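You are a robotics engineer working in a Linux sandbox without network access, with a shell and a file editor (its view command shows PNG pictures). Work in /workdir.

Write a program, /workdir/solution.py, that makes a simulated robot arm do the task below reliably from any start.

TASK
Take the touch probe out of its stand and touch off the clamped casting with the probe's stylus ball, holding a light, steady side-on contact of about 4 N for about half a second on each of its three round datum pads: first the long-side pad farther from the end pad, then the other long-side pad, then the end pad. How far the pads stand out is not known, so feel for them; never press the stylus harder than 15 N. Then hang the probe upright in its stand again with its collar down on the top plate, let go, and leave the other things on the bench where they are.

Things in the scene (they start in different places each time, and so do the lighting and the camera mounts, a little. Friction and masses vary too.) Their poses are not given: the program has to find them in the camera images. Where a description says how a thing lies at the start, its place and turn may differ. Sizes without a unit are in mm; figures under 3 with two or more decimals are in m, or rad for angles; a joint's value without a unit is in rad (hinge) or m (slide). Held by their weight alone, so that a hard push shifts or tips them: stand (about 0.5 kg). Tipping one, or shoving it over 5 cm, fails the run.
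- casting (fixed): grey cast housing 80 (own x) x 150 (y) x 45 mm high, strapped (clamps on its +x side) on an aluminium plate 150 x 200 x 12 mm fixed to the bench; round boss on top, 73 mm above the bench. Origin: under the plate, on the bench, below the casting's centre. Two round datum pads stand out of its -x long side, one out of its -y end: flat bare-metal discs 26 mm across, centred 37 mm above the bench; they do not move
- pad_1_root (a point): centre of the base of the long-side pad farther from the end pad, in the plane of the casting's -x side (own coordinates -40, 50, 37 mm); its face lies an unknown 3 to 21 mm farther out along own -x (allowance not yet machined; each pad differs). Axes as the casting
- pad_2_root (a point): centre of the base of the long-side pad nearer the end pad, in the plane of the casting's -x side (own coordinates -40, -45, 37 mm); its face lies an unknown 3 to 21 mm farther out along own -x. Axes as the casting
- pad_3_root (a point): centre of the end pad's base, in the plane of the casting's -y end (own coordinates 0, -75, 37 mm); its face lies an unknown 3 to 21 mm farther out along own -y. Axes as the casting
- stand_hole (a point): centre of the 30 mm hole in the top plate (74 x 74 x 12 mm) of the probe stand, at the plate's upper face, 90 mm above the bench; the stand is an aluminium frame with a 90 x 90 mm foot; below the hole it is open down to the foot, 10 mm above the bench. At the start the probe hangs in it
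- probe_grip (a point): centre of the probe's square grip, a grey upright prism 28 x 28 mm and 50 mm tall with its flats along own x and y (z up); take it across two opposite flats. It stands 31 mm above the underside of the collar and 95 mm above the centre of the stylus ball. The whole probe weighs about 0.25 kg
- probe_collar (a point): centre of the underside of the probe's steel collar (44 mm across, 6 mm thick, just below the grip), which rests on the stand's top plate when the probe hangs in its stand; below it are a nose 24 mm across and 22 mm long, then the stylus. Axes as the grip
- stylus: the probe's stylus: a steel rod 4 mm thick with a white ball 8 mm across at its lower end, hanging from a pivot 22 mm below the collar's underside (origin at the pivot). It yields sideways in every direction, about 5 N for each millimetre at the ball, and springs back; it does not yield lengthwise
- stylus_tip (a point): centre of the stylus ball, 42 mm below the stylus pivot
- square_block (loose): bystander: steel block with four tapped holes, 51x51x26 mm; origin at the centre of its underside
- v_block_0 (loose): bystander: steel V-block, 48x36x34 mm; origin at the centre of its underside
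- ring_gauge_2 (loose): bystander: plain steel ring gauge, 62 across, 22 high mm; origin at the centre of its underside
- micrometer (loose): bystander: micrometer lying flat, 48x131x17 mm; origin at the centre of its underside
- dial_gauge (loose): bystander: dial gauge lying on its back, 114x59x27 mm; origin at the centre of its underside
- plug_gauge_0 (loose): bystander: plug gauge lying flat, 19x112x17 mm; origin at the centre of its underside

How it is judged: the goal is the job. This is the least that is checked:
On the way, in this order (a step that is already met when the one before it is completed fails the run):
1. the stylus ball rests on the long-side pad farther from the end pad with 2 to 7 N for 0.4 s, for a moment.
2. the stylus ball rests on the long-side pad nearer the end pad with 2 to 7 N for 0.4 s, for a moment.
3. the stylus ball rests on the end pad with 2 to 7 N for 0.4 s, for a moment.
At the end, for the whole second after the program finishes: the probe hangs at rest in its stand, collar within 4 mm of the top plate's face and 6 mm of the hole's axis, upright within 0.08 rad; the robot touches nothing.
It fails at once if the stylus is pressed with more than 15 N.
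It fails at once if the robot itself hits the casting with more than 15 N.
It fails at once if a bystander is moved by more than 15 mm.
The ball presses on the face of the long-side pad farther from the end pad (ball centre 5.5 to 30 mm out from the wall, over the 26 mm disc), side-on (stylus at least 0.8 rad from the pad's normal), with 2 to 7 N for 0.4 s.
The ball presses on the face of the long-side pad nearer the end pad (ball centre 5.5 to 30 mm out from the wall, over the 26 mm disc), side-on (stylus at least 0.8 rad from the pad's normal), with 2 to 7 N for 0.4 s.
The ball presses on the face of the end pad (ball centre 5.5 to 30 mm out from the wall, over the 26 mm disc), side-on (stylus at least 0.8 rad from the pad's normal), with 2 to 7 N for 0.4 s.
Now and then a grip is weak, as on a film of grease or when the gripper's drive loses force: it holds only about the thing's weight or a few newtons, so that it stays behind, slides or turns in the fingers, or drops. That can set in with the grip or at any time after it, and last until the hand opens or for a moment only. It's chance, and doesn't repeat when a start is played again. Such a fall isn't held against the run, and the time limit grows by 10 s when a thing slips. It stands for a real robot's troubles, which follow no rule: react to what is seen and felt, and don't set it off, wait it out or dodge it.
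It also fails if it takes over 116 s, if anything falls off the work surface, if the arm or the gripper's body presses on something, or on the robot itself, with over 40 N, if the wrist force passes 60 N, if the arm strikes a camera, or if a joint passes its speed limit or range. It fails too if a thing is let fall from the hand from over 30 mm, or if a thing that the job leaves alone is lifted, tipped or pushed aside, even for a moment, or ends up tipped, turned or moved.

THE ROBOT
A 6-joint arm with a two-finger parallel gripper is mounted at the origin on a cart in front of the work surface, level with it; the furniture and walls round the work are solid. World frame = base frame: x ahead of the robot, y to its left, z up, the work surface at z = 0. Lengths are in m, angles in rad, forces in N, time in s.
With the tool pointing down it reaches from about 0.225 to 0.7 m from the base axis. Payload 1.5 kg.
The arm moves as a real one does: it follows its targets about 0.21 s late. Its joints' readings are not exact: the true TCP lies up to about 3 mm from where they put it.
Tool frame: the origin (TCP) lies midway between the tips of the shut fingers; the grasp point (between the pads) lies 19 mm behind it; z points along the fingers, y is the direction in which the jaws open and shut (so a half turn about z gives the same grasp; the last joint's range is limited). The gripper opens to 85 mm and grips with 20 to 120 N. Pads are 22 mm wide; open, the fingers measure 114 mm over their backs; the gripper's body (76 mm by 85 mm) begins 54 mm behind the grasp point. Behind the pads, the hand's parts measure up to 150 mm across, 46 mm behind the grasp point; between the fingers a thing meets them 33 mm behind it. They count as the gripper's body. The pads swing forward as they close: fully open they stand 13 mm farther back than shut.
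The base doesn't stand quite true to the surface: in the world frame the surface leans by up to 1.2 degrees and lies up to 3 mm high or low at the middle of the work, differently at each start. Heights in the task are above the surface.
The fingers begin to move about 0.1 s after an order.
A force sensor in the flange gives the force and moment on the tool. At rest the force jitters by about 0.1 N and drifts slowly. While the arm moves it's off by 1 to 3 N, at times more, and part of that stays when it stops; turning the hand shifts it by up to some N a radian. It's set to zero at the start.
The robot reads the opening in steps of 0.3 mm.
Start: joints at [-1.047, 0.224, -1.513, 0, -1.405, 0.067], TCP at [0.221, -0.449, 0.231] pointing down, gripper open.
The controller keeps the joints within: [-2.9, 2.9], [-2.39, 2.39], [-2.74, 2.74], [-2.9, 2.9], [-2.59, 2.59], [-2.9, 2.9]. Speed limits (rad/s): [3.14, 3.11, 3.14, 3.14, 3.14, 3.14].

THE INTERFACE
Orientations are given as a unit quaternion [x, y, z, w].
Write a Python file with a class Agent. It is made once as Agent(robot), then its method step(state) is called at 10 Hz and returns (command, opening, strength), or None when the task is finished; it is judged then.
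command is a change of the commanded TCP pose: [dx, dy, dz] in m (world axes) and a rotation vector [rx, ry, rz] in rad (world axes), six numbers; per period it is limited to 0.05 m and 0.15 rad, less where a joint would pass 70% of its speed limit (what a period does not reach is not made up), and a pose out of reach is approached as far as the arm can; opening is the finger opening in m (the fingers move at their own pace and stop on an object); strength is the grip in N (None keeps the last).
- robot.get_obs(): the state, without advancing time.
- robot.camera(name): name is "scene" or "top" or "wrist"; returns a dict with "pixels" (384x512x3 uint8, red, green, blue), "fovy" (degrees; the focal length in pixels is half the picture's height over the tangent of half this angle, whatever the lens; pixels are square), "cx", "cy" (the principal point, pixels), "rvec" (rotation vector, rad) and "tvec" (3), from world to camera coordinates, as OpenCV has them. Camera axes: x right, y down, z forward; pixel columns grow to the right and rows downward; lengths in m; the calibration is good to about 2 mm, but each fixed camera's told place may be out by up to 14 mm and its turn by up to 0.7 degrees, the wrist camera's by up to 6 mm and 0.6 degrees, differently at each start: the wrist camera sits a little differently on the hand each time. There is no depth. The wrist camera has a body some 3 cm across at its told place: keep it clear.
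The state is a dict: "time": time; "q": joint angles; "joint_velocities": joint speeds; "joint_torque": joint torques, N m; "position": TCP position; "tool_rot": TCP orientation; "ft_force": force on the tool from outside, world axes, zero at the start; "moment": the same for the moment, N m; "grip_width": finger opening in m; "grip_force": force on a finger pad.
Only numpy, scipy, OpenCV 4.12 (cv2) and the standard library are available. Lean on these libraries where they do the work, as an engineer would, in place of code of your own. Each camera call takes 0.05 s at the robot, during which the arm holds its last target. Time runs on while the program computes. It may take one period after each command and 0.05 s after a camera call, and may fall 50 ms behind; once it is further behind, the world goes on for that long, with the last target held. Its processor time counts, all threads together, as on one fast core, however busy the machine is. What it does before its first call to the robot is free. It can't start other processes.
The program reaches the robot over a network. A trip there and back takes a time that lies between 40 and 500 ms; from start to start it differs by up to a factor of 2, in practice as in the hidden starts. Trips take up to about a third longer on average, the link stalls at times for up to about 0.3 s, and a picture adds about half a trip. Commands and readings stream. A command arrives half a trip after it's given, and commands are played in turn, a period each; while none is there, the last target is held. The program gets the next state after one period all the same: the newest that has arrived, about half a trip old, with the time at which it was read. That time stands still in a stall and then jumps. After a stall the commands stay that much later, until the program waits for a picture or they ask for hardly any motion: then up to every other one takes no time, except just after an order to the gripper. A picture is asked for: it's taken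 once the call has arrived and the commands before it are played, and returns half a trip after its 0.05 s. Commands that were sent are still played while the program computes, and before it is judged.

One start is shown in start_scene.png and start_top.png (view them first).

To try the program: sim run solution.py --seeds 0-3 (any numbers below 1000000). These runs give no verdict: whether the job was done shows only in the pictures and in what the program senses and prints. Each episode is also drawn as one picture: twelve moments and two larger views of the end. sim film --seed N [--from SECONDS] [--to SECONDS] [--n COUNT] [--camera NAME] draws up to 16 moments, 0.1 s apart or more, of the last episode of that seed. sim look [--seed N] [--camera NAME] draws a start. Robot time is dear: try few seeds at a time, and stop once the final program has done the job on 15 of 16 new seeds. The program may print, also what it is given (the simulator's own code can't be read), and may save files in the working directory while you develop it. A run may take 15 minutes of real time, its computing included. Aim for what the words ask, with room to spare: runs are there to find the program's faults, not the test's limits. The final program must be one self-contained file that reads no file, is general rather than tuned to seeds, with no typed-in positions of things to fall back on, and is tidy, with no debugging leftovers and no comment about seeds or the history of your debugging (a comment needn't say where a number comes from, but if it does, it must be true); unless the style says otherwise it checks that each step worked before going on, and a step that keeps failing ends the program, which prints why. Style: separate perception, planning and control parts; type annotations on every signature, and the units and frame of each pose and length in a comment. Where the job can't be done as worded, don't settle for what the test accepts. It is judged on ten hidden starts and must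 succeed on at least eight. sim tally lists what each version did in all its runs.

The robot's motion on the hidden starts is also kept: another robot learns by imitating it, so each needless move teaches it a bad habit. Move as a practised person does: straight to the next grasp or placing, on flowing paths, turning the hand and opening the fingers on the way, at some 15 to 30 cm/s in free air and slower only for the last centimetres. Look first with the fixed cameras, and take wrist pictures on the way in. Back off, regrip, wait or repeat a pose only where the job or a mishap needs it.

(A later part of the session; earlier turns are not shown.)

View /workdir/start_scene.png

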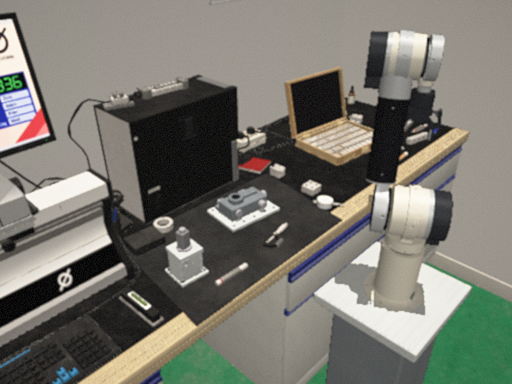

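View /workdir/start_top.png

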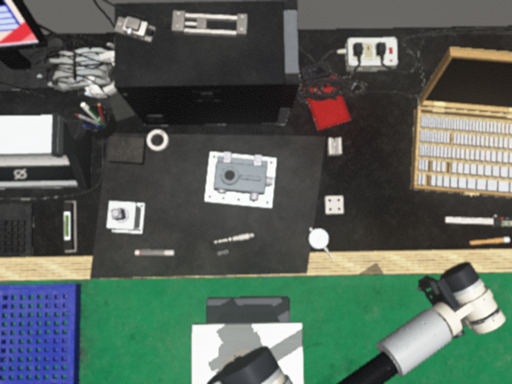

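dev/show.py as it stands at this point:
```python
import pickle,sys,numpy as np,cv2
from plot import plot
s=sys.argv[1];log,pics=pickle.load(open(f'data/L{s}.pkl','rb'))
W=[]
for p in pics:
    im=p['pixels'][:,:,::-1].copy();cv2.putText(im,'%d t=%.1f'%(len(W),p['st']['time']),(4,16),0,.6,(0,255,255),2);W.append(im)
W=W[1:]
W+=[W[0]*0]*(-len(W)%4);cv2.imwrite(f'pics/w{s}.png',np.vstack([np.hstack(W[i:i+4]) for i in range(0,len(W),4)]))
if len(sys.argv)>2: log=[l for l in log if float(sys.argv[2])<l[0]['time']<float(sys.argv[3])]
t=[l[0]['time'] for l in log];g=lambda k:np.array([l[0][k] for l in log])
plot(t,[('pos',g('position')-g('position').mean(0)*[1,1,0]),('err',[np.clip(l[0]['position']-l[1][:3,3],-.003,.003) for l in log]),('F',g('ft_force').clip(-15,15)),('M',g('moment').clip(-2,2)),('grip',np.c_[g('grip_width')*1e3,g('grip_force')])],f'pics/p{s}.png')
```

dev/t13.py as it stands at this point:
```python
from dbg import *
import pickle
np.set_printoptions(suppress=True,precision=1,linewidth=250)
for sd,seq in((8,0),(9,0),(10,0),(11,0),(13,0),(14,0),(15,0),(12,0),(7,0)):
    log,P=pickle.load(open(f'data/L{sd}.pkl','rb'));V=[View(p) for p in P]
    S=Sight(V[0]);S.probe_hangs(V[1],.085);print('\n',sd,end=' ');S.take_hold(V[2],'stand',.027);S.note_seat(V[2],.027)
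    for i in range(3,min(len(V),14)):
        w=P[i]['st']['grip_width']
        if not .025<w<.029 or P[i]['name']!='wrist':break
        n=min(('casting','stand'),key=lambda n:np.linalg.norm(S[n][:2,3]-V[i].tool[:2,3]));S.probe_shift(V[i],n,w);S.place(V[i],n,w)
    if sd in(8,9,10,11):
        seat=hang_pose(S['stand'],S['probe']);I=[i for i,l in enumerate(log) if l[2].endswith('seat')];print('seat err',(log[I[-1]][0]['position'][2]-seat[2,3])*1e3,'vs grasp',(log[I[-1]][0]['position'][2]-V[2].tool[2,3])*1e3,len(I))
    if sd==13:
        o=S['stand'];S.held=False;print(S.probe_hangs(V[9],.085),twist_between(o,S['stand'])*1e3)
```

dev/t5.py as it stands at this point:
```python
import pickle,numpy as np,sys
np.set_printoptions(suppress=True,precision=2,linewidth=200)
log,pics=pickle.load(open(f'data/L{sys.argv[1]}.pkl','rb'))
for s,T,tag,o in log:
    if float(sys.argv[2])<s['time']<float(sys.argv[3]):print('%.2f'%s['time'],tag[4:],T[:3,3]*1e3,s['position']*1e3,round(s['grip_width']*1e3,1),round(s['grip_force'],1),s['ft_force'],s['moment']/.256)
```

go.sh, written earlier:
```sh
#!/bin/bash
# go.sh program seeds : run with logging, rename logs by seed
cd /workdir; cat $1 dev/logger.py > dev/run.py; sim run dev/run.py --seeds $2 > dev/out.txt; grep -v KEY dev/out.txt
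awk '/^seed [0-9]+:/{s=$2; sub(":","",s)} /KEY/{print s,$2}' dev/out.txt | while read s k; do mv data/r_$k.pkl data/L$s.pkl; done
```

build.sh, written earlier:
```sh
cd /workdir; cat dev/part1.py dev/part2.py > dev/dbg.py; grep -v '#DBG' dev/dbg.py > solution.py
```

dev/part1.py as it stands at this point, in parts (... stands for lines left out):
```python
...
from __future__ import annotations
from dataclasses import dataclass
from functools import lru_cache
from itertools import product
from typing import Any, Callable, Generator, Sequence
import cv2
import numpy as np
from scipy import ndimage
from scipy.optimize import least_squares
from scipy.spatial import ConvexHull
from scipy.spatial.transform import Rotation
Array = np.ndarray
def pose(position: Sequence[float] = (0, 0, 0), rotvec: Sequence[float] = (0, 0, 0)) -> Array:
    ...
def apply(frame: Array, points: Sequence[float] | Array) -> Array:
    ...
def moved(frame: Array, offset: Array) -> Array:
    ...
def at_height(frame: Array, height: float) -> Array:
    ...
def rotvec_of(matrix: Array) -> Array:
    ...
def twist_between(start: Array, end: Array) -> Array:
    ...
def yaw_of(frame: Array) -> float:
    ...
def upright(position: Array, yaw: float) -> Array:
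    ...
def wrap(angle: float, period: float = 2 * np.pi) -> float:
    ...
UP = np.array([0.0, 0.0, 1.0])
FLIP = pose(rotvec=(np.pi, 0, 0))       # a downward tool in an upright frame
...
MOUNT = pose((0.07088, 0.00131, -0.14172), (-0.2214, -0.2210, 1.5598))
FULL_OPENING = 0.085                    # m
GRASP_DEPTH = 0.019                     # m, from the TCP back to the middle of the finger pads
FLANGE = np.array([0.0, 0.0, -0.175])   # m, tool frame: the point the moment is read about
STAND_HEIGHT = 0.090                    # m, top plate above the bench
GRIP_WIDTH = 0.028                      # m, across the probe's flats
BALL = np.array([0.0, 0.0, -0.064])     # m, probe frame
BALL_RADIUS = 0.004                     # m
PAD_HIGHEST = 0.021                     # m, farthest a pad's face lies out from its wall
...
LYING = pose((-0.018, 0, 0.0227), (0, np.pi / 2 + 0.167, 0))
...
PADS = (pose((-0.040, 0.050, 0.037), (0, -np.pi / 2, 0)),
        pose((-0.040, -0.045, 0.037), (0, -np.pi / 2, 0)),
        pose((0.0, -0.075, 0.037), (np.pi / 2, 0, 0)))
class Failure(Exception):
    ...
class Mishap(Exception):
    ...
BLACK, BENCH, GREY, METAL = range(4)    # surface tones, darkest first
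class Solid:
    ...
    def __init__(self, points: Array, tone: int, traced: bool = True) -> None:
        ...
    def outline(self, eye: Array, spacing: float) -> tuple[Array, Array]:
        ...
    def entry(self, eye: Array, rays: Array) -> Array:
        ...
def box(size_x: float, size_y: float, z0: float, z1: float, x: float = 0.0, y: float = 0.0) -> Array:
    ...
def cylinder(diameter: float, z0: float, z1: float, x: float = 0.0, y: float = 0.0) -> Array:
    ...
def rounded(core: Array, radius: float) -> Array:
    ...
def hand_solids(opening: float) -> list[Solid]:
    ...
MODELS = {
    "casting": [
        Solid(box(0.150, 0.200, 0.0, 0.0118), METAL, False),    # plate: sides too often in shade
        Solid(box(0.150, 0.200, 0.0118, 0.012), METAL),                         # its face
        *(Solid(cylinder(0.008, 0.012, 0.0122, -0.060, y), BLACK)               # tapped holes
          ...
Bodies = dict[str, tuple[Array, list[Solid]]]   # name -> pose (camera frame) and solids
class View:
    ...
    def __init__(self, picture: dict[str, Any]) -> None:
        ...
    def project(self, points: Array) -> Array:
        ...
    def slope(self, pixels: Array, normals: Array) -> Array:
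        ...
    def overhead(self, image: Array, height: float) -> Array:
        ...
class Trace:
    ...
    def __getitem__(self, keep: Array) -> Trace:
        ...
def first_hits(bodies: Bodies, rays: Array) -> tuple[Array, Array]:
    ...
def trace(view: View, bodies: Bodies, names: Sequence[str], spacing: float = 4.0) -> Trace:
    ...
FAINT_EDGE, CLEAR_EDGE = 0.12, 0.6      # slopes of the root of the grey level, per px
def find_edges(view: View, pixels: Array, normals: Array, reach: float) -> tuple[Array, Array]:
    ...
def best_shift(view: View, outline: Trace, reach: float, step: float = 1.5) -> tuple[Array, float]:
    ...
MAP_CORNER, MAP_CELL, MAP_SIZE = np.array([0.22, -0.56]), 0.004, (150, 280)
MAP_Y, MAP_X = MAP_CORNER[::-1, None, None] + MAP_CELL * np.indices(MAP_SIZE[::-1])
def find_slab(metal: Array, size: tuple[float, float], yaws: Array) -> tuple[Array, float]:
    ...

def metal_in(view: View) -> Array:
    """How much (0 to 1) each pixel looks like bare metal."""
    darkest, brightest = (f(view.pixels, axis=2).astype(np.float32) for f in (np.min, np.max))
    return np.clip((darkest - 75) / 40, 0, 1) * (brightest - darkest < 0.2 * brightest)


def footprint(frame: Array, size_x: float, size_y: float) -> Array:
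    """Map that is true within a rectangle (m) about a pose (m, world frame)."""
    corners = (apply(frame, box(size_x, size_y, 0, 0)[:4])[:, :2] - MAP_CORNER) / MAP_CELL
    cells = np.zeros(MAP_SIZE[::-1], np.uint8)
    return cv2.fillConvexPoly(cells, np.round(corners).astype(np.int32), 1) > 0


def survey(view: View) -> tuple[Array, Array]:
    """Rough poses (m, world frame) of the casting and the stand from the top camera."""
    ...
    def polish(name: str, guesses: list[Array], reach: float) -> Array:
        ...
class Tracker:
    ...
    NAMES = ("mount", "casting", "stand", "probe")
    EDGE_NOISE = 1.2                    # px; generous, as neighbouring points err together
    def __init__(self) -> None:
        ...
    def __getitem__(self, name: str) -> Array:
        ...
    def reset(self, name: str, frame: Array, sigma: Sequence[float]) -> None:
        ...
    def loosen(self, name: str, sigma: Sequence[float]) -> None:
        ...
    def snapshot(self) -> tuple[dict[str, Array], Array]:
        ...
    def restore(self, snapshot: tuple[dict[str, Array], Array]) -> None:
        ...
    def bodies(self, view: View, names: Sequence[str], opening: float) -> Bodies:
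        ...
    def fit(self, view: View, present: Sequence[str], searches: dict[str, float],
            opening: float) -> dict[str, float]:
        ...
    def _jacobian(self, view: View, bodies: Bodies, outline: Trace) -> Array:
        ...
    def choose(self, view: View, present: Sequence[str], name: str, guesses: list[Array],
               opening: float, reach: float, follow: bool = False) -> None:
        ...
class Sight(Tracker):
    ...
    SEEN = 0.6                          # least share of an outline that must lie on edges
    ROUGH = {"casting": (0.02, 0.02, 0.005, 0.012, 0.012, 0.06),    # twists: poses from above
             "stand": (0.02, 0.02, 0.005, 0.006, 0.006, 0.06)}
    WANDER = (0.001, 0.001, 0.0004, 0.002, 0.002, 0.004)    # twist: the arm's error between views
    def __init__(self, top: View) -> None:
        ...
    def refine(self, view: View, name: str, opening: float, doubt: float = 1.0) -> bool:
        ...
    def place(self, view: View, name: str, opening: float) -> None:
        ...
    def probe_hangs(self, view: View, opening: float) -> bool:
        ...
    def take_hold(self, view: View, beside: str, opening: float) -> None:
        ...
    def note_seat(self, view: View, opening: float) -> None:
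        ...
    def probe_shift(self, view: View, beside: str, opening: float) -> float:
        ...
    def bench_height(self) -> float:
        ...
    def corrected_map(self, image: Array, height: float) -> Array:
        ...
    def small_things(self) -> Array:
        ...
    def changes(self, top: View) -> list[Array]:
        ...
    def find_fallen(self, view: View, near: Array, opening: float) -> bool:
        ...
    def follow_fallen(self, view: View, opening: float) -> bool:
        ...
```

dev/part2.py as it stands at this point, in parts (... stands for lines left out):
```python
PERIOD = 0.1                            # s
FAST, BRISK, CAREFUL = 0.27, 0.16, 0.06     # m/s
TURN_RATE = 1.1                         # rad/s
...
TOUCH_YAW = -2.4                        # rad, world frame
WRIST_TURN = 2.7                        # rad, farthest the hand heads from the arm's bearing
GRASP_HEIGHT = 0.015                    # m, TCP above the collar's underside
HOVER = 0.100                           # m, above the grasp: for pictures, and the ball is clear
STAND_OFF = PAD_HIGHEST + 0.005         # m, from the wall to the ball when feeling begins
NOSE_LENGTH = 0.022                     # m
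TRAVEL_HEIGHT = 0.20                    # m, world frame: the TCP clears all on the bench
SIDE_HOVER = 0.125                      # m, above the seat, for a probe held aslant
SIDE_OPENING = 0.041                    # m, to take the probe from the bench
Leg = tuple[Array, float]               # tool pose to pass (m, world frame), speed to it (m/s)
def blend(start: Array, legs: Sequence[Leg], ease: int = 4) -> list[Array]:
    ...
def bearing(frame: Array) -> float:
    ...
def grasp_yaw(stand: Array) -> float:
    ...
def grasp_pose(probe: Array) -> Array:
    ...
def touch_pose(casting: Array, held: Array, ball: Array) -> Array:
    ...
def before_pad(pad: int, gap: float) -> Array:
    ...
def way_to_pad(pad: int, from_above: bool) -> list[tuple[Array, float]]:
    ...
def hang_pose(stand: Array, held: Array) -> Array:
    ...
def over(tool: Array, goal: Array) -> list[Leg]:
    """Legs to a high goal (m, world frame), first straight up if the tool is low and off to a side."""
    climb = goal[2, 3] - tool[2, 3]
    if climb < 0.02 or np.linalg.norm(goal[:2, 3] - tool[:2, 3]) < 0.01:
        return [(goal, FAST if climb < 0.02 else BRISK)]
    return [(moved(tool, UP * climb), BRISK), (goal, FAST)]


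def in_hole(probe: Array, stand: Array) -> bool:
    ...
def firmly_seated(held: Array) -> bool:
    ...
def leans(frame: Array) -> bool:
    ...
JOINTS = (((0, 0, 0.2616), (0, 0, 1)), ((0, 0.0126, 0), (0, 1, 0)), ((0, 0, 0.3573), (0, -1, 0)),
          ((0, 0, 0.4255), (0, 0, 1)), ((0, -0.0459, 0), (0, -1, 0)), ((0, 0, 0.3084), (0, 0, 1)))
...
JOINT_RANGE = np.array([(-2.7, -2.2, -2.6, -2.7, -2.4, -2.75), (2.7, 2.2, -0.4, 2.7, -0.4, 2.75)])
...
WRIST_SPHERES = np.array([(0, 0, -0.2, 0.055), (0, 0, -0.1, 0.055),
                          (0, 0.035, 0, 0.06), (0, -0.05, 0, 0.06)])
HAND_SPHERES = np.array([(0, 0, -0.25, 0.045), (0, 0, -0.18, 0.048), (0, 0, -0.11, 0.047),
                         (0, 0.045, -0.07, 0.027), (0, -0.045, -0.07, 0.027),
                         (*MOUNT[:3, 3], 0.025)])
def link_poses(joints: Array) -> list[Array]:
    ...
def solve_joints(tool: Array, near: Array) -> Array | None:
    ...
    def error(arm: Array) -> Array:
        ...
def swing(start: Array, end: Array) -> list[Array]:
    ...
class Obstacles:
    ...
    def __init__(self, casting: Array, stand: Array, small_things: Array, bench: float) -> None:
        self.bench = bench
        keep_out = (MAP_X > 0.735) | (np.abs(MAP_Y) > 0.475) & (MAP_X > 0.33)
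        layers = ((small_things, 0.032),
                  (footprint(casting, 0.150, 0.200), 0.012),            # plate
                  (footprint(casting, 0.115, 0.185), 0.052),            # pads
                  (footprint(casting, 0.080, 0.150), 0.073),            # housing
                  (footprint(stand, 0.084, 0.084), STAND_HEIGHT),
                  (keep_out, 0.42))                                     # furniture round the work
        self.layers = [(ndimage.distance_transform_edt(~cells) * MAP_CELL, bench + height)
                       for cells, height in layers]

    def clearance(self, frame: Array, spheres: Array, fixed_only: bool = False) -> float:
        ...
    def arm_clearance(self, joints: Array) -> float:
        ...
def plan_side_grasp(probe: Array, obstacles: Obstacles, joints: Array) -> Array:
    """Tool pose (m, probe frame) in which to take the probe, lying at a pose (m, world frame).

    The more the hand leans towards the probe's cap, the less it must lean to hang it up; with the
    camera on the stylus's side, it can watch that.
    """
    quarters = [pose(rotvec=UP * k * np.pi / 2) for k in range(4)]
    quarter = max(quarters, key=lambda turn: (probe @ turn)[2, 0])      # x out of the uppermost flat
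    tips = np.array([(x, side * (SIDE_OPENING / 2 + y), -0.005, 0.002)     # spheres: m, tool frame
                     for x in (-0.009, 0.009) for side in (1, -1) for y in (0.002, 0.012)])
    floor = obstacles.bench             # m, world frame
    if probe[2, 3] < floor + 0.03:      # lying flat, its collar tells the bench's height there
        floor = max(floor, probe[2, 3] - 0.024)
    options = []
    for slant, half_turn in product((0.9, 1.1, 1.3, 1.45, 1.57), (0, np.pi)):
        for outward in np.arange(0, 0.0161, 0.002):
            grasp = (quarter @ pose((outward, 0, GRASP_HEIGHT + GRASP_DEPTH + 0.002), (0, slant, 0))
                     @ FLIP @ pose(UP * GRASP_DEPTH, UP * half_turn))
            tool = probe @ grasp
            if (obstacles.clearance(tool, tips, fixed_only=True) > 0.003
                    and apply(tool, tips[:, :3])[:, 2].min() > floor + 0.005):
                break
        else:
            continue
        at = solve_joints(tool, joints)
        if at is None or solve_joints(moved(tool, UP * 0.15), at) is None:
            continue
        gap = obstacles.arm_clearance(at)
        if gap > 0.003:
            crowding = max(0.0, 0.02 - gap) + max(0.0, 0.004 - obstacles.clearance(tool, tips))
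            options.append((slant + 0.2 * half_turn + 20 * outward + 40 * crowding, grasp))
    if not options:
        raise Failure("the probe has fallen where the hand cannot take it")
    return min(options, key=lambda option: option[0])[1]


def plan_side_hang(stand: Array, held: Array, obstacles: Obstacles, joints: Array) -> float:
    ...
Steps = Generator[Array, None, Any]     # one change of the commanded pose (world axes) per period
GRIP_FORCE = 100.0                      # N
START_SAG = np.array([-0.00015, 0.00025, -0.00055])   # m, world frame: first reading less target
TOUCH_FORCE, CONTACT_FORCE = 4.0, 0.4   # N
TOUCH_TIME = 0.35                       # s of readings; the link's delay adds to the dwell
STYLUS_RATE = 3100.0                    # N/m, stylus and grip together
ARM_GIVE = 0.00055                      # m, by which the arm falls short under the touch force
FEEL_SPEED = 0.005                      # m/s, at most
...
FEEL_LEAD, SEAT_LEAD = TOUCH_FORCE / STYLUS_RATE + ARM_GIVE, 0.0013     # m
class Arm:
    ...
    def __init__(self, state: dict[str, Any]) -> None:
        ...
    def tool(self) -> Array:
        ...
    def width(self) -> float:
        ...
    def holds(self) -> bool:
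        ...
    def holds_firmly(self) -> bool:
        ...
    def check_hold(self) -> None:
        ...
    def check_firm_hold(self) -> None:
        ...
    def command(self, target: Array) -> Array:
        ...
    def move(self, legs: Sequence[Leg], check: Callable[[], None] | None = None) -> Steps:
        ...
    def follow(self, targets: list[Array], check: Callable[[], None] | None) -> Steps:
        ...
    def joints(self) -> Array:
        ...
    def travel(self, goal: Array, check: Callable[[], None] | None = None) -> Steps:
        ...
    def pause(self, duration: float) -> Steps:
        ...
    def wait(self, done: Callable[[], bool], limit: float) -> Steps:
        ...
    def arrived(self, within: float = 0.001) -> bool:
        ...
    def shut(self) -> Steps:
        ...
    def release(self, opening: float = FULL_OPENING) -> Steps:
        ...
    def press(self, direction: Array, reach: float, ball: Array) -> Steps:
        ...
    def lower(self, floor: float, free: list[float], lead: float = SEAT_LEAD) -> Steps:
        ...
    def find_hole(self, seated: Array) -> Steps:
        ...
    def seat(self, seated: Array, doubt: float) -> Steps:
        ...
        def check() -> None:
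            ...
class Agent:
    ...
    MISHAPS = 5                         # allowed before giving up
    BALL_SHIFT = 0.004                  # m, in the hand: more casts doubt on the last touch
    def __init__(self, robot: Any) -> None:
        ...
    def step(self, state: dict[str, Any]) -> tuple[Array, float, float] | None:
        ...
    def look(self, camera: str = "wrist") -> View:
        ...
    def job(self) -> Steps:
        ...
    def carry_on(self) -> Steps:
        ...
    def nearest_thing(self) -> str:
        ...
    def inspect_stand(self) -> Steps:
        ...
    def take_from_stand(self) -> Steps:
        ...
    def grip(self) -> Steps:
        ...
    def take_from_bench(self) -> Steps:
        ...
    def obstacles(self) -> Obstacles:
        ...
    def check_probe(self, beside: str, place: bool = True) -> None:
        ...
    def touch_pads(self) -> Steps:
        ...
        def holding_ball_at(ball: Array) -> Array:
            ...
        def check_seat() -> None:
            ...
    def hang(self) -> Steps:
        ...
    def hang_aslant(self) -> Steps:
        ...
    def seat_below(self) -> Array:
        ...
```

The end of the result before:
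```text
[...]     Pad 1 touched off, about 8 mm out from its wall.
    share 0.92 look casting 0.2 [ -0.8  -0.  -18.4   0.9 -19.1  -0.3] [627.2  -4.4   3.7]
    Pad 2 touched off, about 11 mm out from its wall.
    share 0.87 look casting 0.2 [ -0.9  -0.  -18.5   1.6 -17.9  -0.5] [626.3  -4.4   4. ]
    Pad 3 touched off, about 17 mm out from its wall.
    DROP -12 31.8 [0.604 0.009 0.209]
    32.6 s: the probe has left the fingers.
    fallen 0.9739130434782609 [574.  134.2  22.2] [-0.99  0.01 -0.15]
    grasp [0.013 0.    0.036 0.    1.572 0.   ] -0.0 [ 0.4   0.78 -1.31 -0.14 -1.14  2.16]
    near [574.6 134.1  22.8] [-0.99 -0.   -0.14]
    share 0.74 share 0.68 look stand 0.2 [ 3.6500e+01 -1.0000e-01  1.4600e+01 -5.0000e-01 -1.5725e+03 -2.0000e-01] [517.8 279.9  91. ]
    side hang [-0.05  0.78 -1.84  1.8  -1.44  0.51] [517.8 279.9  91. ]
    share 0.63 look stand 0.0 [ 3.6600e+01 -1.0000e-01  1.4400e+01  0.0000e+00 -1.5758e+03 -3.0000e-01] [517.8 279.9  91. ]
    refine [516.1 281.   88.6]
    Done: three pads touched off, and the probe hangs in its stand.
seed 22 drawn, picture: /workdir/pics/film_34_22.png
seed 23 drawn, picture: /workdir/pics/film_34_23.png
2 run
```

```bash
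cd /workdir && python3 dev/show.py 22; python3 dev/show.py 23; cat dev/t12.py
```

View /workdir/pics/w22.png

```text
from dbg import *
import pickle,time
from calib import draw
np.set_printoptions(suppress=True,precision=2,linewidth=250)
ims=[]
for sd,i,near in((0,5,(.415,-.12)),(1,4,(.48,-.03))):
    log,P=pickle.load(open(f'data/D{sd}.pkl','rb'));V=[View(p) for p in P]
    S=Sight(V[0]);S.probe_hangs(V[1],.085);print(S.changes(V[i+1]),S.top_error)
    t=time.process_time();print(S.find_fallen(V[i],np.r_[near,S.bench_height()],.085),time.process_time()-t,S.bench_height())
    ims.append(draw(V[i],trace(V[i],S.bodies(V[i],['casting','stand','probe'],.085),['probe']),2))
    O=Obstacles(S['casting'],S['stand'],S.small_things(),S.bench_height());q0=log[-1][0]['q'];print(twist_between(link_poses(q0)[-1],pose(log[-1][0]['position'],Rotation.from_quat(log[-1][0]['tool_rot']).as_rotvec())))
    for xy in((.42,-.1),(.45,.12),(.38,.1),(.58,.18),(.6,-.18)):
      for yaw in np.arange(0,6.28,.785):
        pr=upright(np.r_[xy,O.bench],yaw)@LYING;t=time.process_time()
        try:
            g=plan_side_grasp(pr,O,q0);q=solve_joints(moved(pr@g,UP*.18),q0);held=np.linalg.inv(g)
            print(xy,round(yaw,2),'slant %.2f'%np.arccos(-g[2,2]),'camlow',g[2,0]<0,'out',np.hypot(*apply(g,-UP*.019)[:2]).round(3),q,end=' ')
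            y=plan_side_hang(S['stand'],held,O,q);qq=solve_joints(upright(S['stand'][:3,3],y)@g,q);print(qq,round(O.arm_clearance(qq),3),round(time.process_time()-t,2))
        except Failure as e:print(xy,round(yaw,2),e)
cv2.imwrite('pics/a.png',np.hstack(ims))
```

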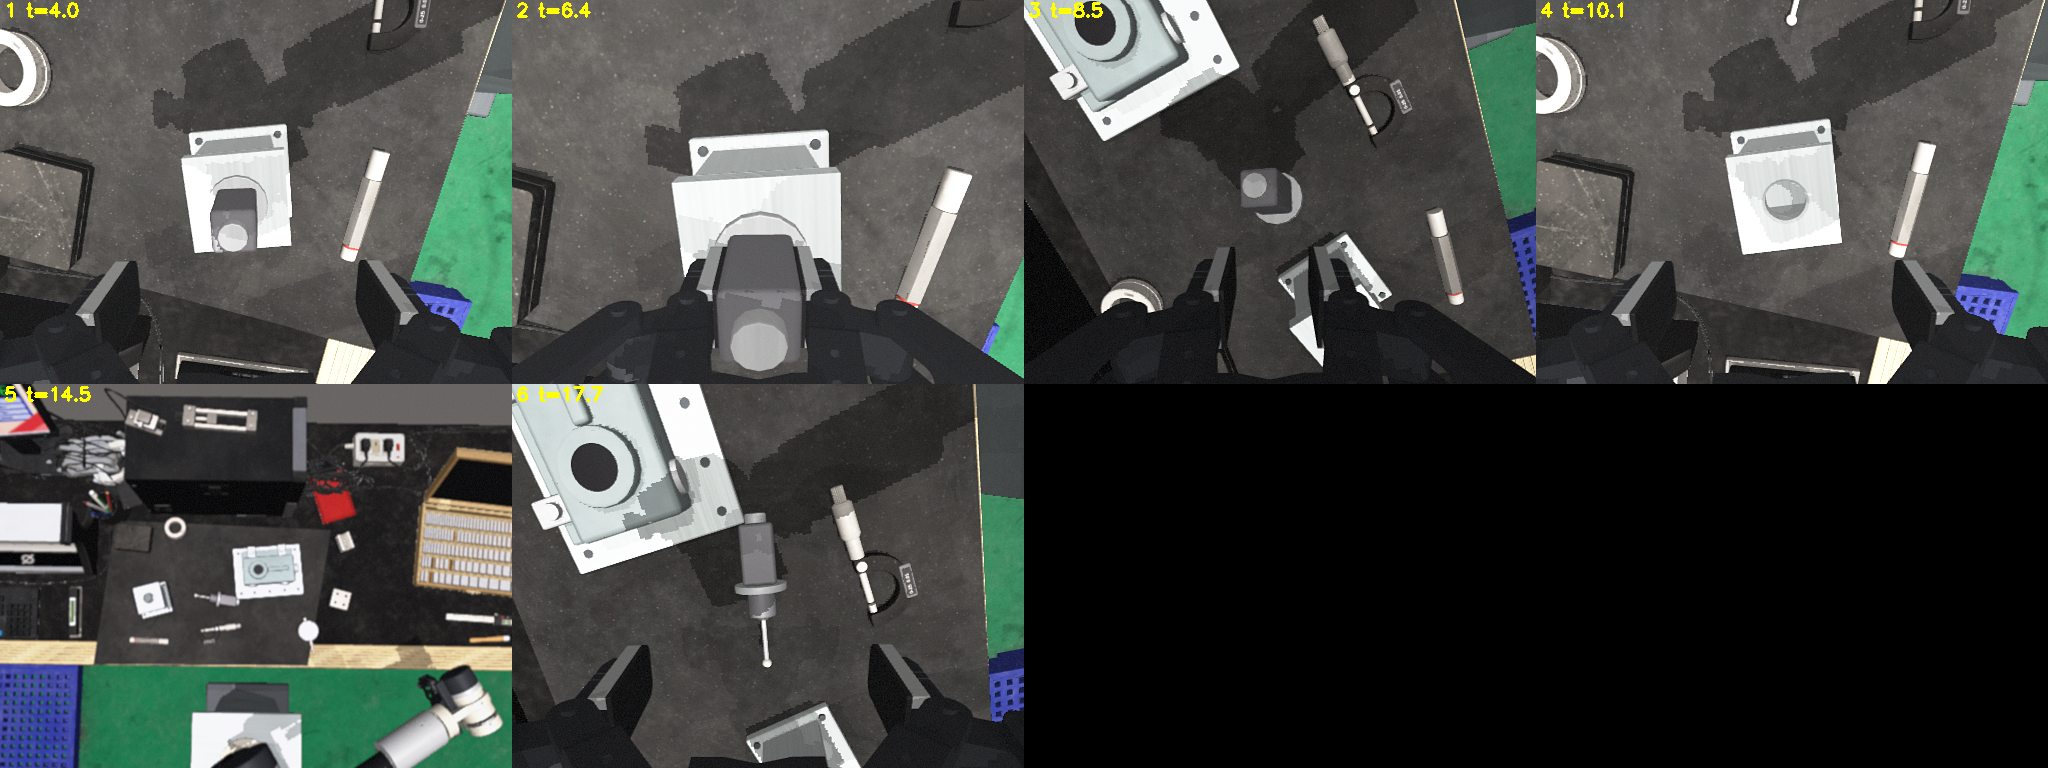

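```bash
cd /workdir && cat > dev/t13.py <<'E'
from dbg import *
import dbg,pickle
np.set_printoptions(suppress=True,precision=3,linewidth=250)
log,P=pickle.load(open('data/L22.pkl','rb'));V=[View(p) for p in P]
S=Sight(V[0]);S.probe_hangs(V[1],.085);pl=S.changes(V[5]);print(pl,S.bench_height())
S.find_fallen(V[6],pl[0],.085)
print(S['casting'][:3,3],S['stand'][:3,3])
O=Obstacles(S['casting'],S['stand'],S.small_things(),S.bench_height());joints=log[-1][0]['q'];probe=S['probe'];obstacles=O
quarter = max([pose(rotvec=UP * k * np.pi / 2) for k in range(4)], key=lambda turn: (probe @ turn)[2, 0])
tips = np.array([(x, side * (SIDE_OPENING / 2 + y), -0.005, 0.002) for x in (-0.009, 0.009) for side in (1, -1) for y in (0.002, 0.012)])
for slant,ht in product((0.9, 1.1, 1.3, 1.45, 1.57), (0, np.pi)):
  for outward in (0.008,.012,.016):
    tool=probe@(quarter @ pose((outward, 0, GRASP_HEIGHT + GRASP_DEPTH + 0.002), (0, slant, 0))@ FLIP @ pose(UP * GRASP_DEPTH, UP * ht))
    at=solve_joints(tool,joints)
    print(slant,round(ht),outward,round(O.clearance(tool,tips,True),4),round(apply(tool,tips[:,:3])[:,2].min()-O.bench,4),at,None if at is None else (round(O.clearance(link_poses(at)[3],WRIST_SPHERES),3),round(O.clearance(tool,HAND_SPHERES),3)))
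E
cd dev && cp -r ../data . 2>/dev/null; cd ..; rm -rf dev/data; PYTHONPATH=dev python3 dev/t13.py
```

```text
Traceback (most recent call last):
  File "/workdir/dev/t13.py", line 1, in <module>
    from dbg import *
  File "/workdir/dev/dbg.py", line 21, in <module>
    import cv2
ModuleNotFoundError: No module named 'cv2'
```

```bash
cd /workdir && env | grep -i python; PYTHONPATH=$PYTHONPATH:dev python3 dev/t13.py
```

```text
PYTHONDONTWRITEBYTECODE=1
[array([ 0.48 ,  0.068, -0.001]), array([ 0.492,  0.144, -0.001]), array([ 0.768, -0.072, -0.001])] -0.001238246511583406
fallen 0.9482758620689655 [482.   87.5  18. ] [-0.99  0.01 -0.16]
[ 0.567 -0.062  0.   ] [0.481 0.277 0.088]
0.9 0 0.008 0.003 0.005 [-0.311  0.633 -1.751  0.914 -1.16  -2.324] (0.109, -0.024)
0.9 0 0.012 0.007 0.009 [-0.312  0.624 -1.752  0.911 -1.165 -2.318] (0.112, -0.024)
0.9 0 0.016 0.0109 0.0129 [-0.313  0.616 -1.753  0.907 -1.171 -2.312] (0.116, -0.024)
0.9 3 0.008 0.003 0.005 [-0.311  0.633 -1.751  0.914 -1.16   0.817] (0.109, -0.024)
0.9 3 0.012 0.007 0.009 [-0.312  0.624 -1.752  0.911 -1.165  0.824] (0.112, -0.024)
0.9 3 0.016 0.0109 0.0129 [-0.313  0.616 -1.753  0.907 -1.171  0.83 ] (0.116, -0.024)
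1.1 0 0.008 0.0025 0.0045 [-0.21   0.533 -1.794  0.76  -1.021 -2.14 ] (0.137, -0.019)
1.1 0 0.012 0.0065 0.0085 [-0.211  0.525 -1.795  0.756 -1.027 -2.134] (0.141, -0.019)
1.1 0 0.016 0.0104 0.0124 [-0.212  0.517 -1.795  0.753 -1.034 -2.128] (0.144, -0.02)
1.1 3 0.008 0.0025 0.0045 [-0.21   0.533 -1.794  0.76  -1.021  1.002] (0.137, -0.019)
1.1 3 0.012 0.0065 0.0085 [-0.211  0.525 -1.795  0.756 -1.027  1.008] (0.141, -0.019)
1.1 3 0.016 0.0104 0.0124 [-0.212  0.517 -1.795  0.753 -1.034  1.014] (0.144, -0.02)
1.3 0 0.008 0.0027 0.0047 [-0.091  0.464 -1.824  0.555 -0.911 -1.899] (0.161, -0.011)
1.3 0 0.012 0.0066 0.0086 [-0.092  0.456 -1.823  0.551 -0.918 -1.894] (0.165, -0.011)
1.3 0 0.016 0.0094 0.0125 [-0.093  0.448 -1.823  0.548 -0.926 -1.89 ] (0.169, -0.011)
1.3 3 0.008 0.0027 0.0047 [-0.091  0.464 -1.824  0.555 -0.911  1.243] (0.161, -0.011)
1.3 3 0.012 0.0066 0.0086 [-0.092  0.456 -1.823  0.551 -0.918  1.247] (0.165, -0.011)
1.3 3 0.016 0.0094 0.0125 [-0.093  0.448 -1.823  0.548 -0.926  1.252] (0.169, -0.011)
1.45 0 0.008 0.0032 0.0052 [ 0.005  0.436 -1.836  0.369 -0.859 -1.686] (0.173, -0.008)
1.45 0 0.012 0.0071 0.0091 [ 0.003  0.428 -1.836  0.366 -0.867 -1.683] (0.177, -0.004)
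1.45 0 0.016 0.0071 0.0131 [ 0.002  0.42  -1.835  0.364 -0.876 -1.68 ] (0.181, -0.004)
1.45 3 0.008 0.0032 0.0052 [ 0.005  0.436 -1.836  0.369 -0.859  1.456] (0.173, -0.008)
1.45 3 0.012 0.0071 0.0091 [ 0.003  0.428 -1.836  0.366 -0.867  1.459] (0.177, -0.004)
1.45 3 0.016 0.0071 0.0131 [ 0.002  0.42  -1.835  0.364 -0.876  1.462] (0.181, -0.004)
1.57 0 0.008 0.0039 0.0059 [ 0.081  0.429 -1.84   0.208 -0.843 -1.504] (0.179, -0.005)
1.57 0 0.012 0.0057 0.0098 [ 0.079  0.421 -1.84   0.207 -0.851 -1.503] (0.183, -0.001)
1.57 0 0.016 0.0055 0.0138 [ 0.078  0.413 -1.839  0.205 -0.86  -1.502] (0.187, 0.002)
1.57 3 0.008 0.0039 0.0059 [ 0.081  0.429 -1.84   0.208 -0.843  1.637] (0.179, -0.005)
1.57 3 0.012 0.0057 0.0098 [ 0.079  0.421 -1.84   0.207 -0.851  1.638] (0.183, -0.001)
1.57 3 0.016 0.0055 0.0138 [ 0.078  0.413 -1.839  0.205 -0.86   1.639] (0.187, 0.002)
```

```bash
cd /workdir && python3 - <<'E'
def sub(path, pairs):
    s=open(path).read()
    for a,b in pairs:
        assert s.count(a)==1,(s.count(a),a)
        s=s.replace(a,b)
    open(path,'w').write(s)
sub('dev/part1.py',[
('''def footprint(frame: Array, size_x: float, size_y: float) -> Array:
    """Map that is true within a rectangle (m) about a pose (m, world frame)."""
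    corners = (apply(frame, box(size_x, size_y, 0, 0)[:4])[:, :2] - MAP_CORNER) / MAP_CELL
''','''def footprint(frame: Array, size_x: float, size_y: float, x: float = 0.0, y: float = 0.0) -> Array:
    """Map that is true within a rectangle (m) centred on (x, y) in a pose (m, world frame)."""
    corners = (apply(frame, box(size_x, size_y, 0, 0, x, y)[:4])[:, :2] - MAP_CORNER) / MAP_CELL
''')])
sub('dev/part2.py',[
('''                  (footprint(casting, 0.150, 0.200), 0.012),            # plate
                  (footprint(casting, 0.115, 0.185), 0.052),            # pads
                  (footprint(casting, 0.080, 0.150), 0.073),            # housing
                  (footprint(stand, 0.084, 0.084), STAND_HEIGHT),
                  (keep_out, 0.42))                                     # furniture round the work
''','''                  (footprint(casting, 0.150, 0.200), 0.012),                    # plate
                  (footprint(casting, 0.021, 0.121, -0.0505, 0.0025), 0.050),   # long-side pads
                  (footprint(casting, 0.026, 0.021, 0, -0.0855), 0.050),        # end pad
                  (footprint(casting, 0.080, 0.150), 0.060),                    # housing
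                  (footprint(casting, 0.052, 0.052, 0, 0.030), 0.073),          # boss
                  (footprint(casting, 0.036, 0.118, 0.052), 0.075),             # clamps
                  (footprint(stand, 0.084, 0.084), STAND_HEIGHT),
                  (keep_out, 0.42))                                             # furniture
'''),
('''    for slant, half_turn in product((0.9, 1.1, 1.3, 1.45, 1.57), (0, np.pi)):
        for outward in np.arange(0, 0.0161, 0.002):
            grasp = (quarter @ pose((outward, 0, GRASP_HEIGHT + GRASP_DEPTH + 0.002), (0, slant, 0))
                     @ FLIP @ pose(UP * GRASP_DEPTH, UP * half_turn))
            tool = probe @ grasp
            if (obstacles.clearance(tool, tips, fixed_only=True) > 0.003
                    and apply(tool, tips[:, :3])[:, 2].min() > floor + 0.005):
                break
        else:
            continue
''','''    for slant, half_turn in product((0.9, 1.1, 1.3, 1.45, 1.57), (0, np.pi)):
        for outward, along in product(np.arange(0, 0.0161, 0.002), (0.036, 0.028)):  # m, probe frame
            grasp = (quarter @ pose((outward, 0, along), (0, slant, 0))
                     @ FLIP @ pose(UP * GRASP_DEPTH, UP * half_turn))
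            tool = probe @ grasp
            if (apply(tool, tips[:, :3])[:, 2].min() > floor + 0.005
                    and (along > 0.03 or slant > 1.4)       # or the fingertips meet the collar
                    and obstacles.clearance(tool, tips, fixed_only=True) > 0.003
                    and obstacles.clearance(tool, HAND_SPHERES) > 0.003):
                break
        else:
            continue
'''),
('''    """Legs to a high goal (m, world frame), first straight up if the tool is low and off to a side."""''','''    """Legs to a high goal (m, world frame): first straight up, if the tool is low and to a side."""'''),
])
E
sh dev/build.sh; cat >> dev/t13.py <<'E'
import time;t=time.process_time();g=plan_side_grasp(probe,O,joints);print('G',twist_between(np.eye(4),g),time.process_time()-t)
t=time.process_time();print(plan_side_hang(S['stand'],np.linalg.inv(g),O,solve_joints(moved(probe@g,UP*.18),joints)),time.process_time()-t)
E
PYTHONPATH=$PYTHONPATH:dev python3 dev/t13.py | tail -3
(cat dev/dbg.py dev/drop.py; echo "WHEN=[12,22,-12];LEN=4") > dev/b.py; dev/go.sh dev/b.py 22 | cut -c1-220
```

```text
1.57 3 0.012 0.0057 0.0098 [ 0.079  0.421 -1.84   0.207 -0.851  1.638] (0.187, 0.006)
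1.57 3 0.016 0.0055 0.0138 [ 0.078  0.413 -1.839  0.205 -0.86   1.639] (0.191, 0.008)
G [0.013 0.    0.028 0.    1.572 0.   ] 0.036484780000000105
seed 22: ran (11.74 s, 0.92 s of it while the program computed)
  peaks (forces smoothed over 0.04 s; joint_speed as a share of its limit): {'wrist_N': 13.63, 'joint_speed': 0.26}
  printed:
    share 0.99 DROP 12 7.5 [0.484 0.177 0.219]
    7.9 s: the grip has gone weak.
    share 0.36 look stand inf [ -1.9  -0.  -18.5  -0.7 -14.8   0.2] [480.5 278.9  84.4]
    8.3 s: the probe cannot be made out in the hand.
    share 0.35 look stand inf [ -1.9  -0.  -18.5  -0.7 -14.8   0.2] [480.5 278.9  84.4]
    8.8 s: the probe cannot be made out in the hand.
    share 0.29 look stand inf [ -1.9  -0.  -18.5  -0.7 -14.8   0.2] [480.5 278.9  84.4]
    9.3 s: the probe cannot be made out in the hand.
    share 0.28 look stand inf [ -1.9  -0.  -18.5  -0.7 -14.8   0.2] [480.5 278.9  84.4]
    9.7 s: the probe cannot be made out in the hand.
    share 0.3 look stand inf [ -1.9  -0.  -18.5  -0.7 -14.8   0.2] [480.5 278.9  84.4]
    10.2 s: the probe cannot be made out in the hand.
    Giving up: too many mishaps, the last being that the probe cannot be made out in the hand.
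seed 22 drawn, picture: /workdir/pics/film_35_22.png
1 run
Traceback (most recent call last):
  File "/workdir/dev/t13.py", line 17, in <module>
    t=time.process_time();print(plan_side_hang(S['stand'],np.linalg.inv(g),O,solve_joints(moved(probe@g,UP*.18),joints)),time.process_time()-t)
                                ~~~~~~~~~~~~~~^^^^^^^^^^^^^^^^^^^^^^^^^^^^^^^^^^^^^^^^^^^^^^^^^^^^^^^^^^^^^^^^^^^^^^^^^^
  File "/workdir/dev/dbg.py", line 899, in plan_side_hang
    raise Failure("the arm cannot reach the stand with the probe held aslant")
dbg.Failure: the arm cannot reach the stand with the probe held aslant
```

```bash
cd /workdir && python3 dev/show.py 22; python3 dev/t5.py 22 6.5 9
```

View /workdir/pics/w22.png

```text
6.53 carry_on/touch_pads/move/follow [480.73 277.73 125.29] [481.07 277.78 102.89] 27.1 98.6 [ 0.47  0.85 14.39] [ 0.4   0.07 -0.07]
6.60 carry_on/touch_pads/move/follow [480.73 277.73 140.65] [481.07 277.77 102.88] 27.1 98.6 [ 0.39  1.1  14.37] [ 0.36  0.04 -0.09]
6.70 carry_on/touch_pads/move/follow [480.73 277.73 156.02] [481.07 277.77 102.88] 27.1 98.6 [ 0.36  0.93 14.39] [ 0.37  0.07 -0.07]
6.83 carry_on/touch_pads/move/follow [480.73 277.73 171.39] [479.76 276.95 103.1 ] 27.1 98.2 [-0.02  0.15 -3.  ] [-0.   -0.15  0.05]
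6.91 carry_on/touch_pads/move/follow [480.73 277.73 186.75] [477.58 275.49 107.36] 27.1 98.5 [-0.56  0.18 -4.84] [ 0.2  -0.13  0.  ]
7.02 carry_on/touch_pads/move/follow [480.8  275.33 200.7 ] [479.01 276.44 122.89] 27.1 98.5 [ 0.75 -0.04 -4.21] [ 0.02 -0.03 -0.02]
7.11 carry_on/touch_pads/move/follow [481.09 266.46 210.81] [480.48 277.41 138.5 ] 27.1 98.5 [-0.56  0.1  -1.72] [-0.06 -0.02 -0.06]
7.21 carry_on/touch_pads/move/follow [481.59 251.11 217.07] [480.92 277.68 153.55] 27.1 98.5 [-0.86 -0.25 -3.44] [ 0.    0.12 -0.11]
7.25 carry_on/touch_pads/move/follow [482.31 229.28 219.5 ] [480.88 277.66 159.54] 27.1 98.5 [-0.34  0.08 -3.37] [0.05 0.11 0.01]
7.42 carry_on/touch_pads/move/follow [483.15 203.37 219.5 ] [480.98 277.04 183.85] 27.1 98.5 [-0.26  0.39 -3.45] [0.21 0.17 0.05]
7.53 carry_on/touch_pads/move/follow [484.   177.45 219.5 ] [481.29 273.09 198.05] 27.1 98.5 [-1.24  0.37 -1.39] [-0.07  0.07 -0.04]
7.62 carry_on/touch_pads/move/follow [484.84 151.53 219.5 ] [481.57 268.16 206.61] 27.1 98.5 [-0.89  1.31 -2.57] [0.33 0.12 0.01]
7.70 carry_on/touch_pads/move/follow [485.69 125.62 219.5 ] [482.55 262.42 211.82] 27.1 98.5 [-1.42  2.09 -3.14] [0.35 0.47 0.04]
7.83 carry_on/touch_pads/move/follow [486.53  99.7  219.5 ] [485.26 244.31 219.58] 27.1 98.5 [-0.85  2.74 -1.04] [0.32 0.07 0.04]
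7.92  [486.53  99.7  219.5 ] [485.39 224.04 221.49] 28.5 1.9 [-0.67  1.04 -0.28] [-0.07  0.42  0.09]
```

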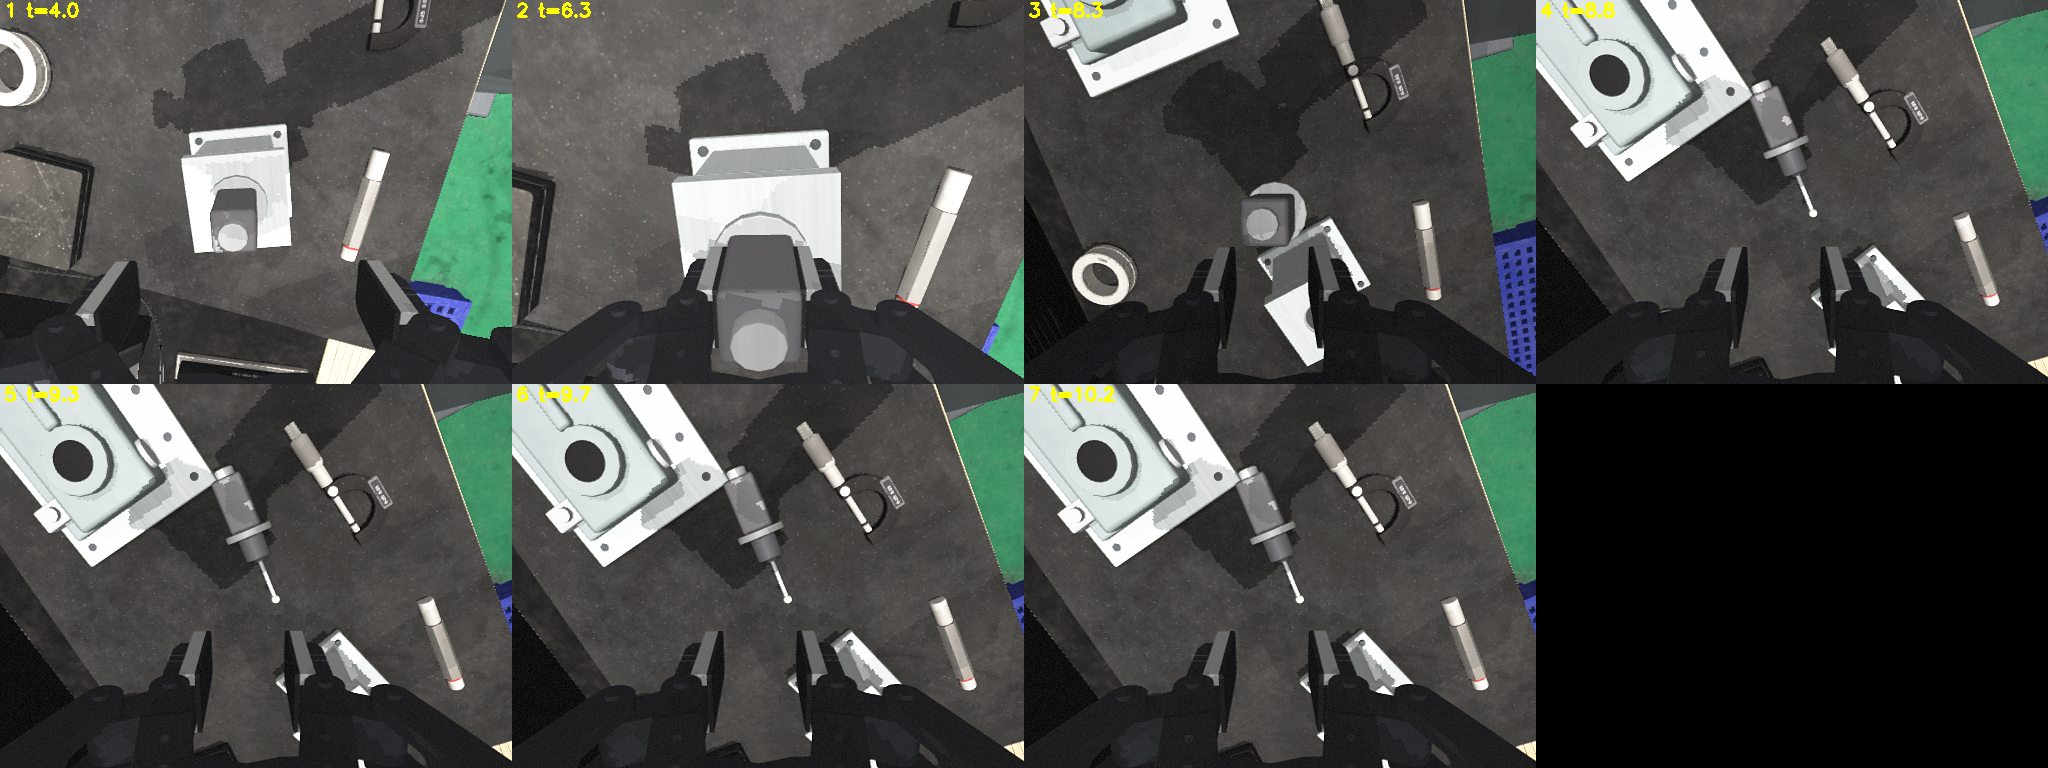

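```bash
cd /workdir && cat > dev/t14.py <<'E'
from dbg import *
import dbg,pickle
np.set_printoptions(suppress=True,precision=3,linewidth=250)
log,P=pickle.load(open('data/L22.pkl','rb'));V=[View(p) for p in P]
S=Sight(V[0]);S.probe_hangs(V[1],.085)
O=Obstacles(S['casting'],S['stand'],S.small_things(),S.bench_height());q0=log[-1][0]['q']
probe=upright([.482,.0875-.018,-.003],-np.pi/2)@LYING
g=plan_side_grasp(probe,O,q0);print(twist_between(np.eye(4),g));held=np.linalg.inv(g)
joints=solve_joints(at_height(probe@g,.2),q0);print(joints)
for yaw in np.arange(0, 2 * np.pi, np.pi / 10):
    seated = upright(S['stand'][:3, 3], yaw) @ g
    low = solve_joints(seated, joints)
    high = None if low is None else solve_joints(moved(seated, UP * SIDE_HOVER), low)
    if high is None: print(round(yaw,2),low,None);continue
    way = np.linspace(joints, high, 8);L=link_poses(low)
    print(round(yaw,2),low,round(O.clearance(L[3],WRIST_SPHERES),4),[round(O.clearance(L[5],s[None]),3) for s in HAND_SPHERES],round(min(O.arm_clearance(q) for q in way),3),min(O.clearance(link_poses(q)[-1] @ held, np.array([(*BALL, 0)])) for q in way))
E
PYTHONPATH=$PYTHONPATH:dev python3 dev/t14.py
```

```text
[0.013 0.    0.026 0.    1.692 0.   ]
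[ 0.017  0.203 -1.612  0.296 -1.332 -1.625]
0.0 None None
0.31 None None
0.63 None None
0.94 [ 0.009  0.573 -2.206  2.139 -1.242  0.306] 0.0786 [0.069, 0.057, 0.006, 0.017, 0.015, 0.022] 0.092 0.05974953192482636
1.26 [-0.056  0.663 -1.965  1.738 -1.339  0.51 ] 0.0602 [0.068, 0.061, 0.007, 0.015, 0.016, 0.031] 0.095 0.05596645769966606
1.57 [-0.048  0.79  -1.686  1.458 -1.506  0.667] 0.0361 [0.054, 0.076, 0.014, 0.01, 0.013, 0.036] 0.098 0.05130418957599818
1.88 [-0.     0.942 -1.376  1.266 -1.715  0.782] 0.0158 [0.048, 0.082, 0.017, 0.009, 0.009, 0.036] 0.064 0.05197141090216299
2.2 [ 0.072  1.117 -1.034  1.139 -1.953  0.872] -0.0147 [0.063, 0.075, 0.013, 0.013, 0.011, 0.036] -0.005 0.056502497168568075
2.51 [ 0.158  1.326 -0.631  1.079 -2.22   0.966] -0.06 [0.02, 0.069, 0.007, 0.017, 0.016, 0.036] -0.055 0.05974953192482661
2.83 None None
3.14 None None
3.46 None None
3.77 None None
4.08 None None
4.4 None None
4.71 [ 0.891  1.414 -0.644 -0.927 -2.247 -0.792] -0.06 [-0.045, -0.015, 0.016, 0.011, 0.013, 0.036] -0.06 0.05049327413460426
5.03 [ 0.977  1.182 -1.096 -1.013 -1.967 -0.707] -0.06 [-0.045, -0.007, 0.018, 0.01, 0.008, 0.036] -0.06 0.04216190272306931
5.34 [ 1.04   0.998 -1.466 -1.17  -1.727 -0.621] -0.0391 [-0.037, 0.016, 0.013, 0.015, 0.011, 0.036] -0.039 0.04139342231424725
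5.65 [ 1.065  0.838 -1.798 -1.405 -1.524 -0.502] 0.0295 [0.028, 0.053, 0.005, 0.017, 0.016, 0.008] 0.01 0.050678493032946956
5.97 None None
```

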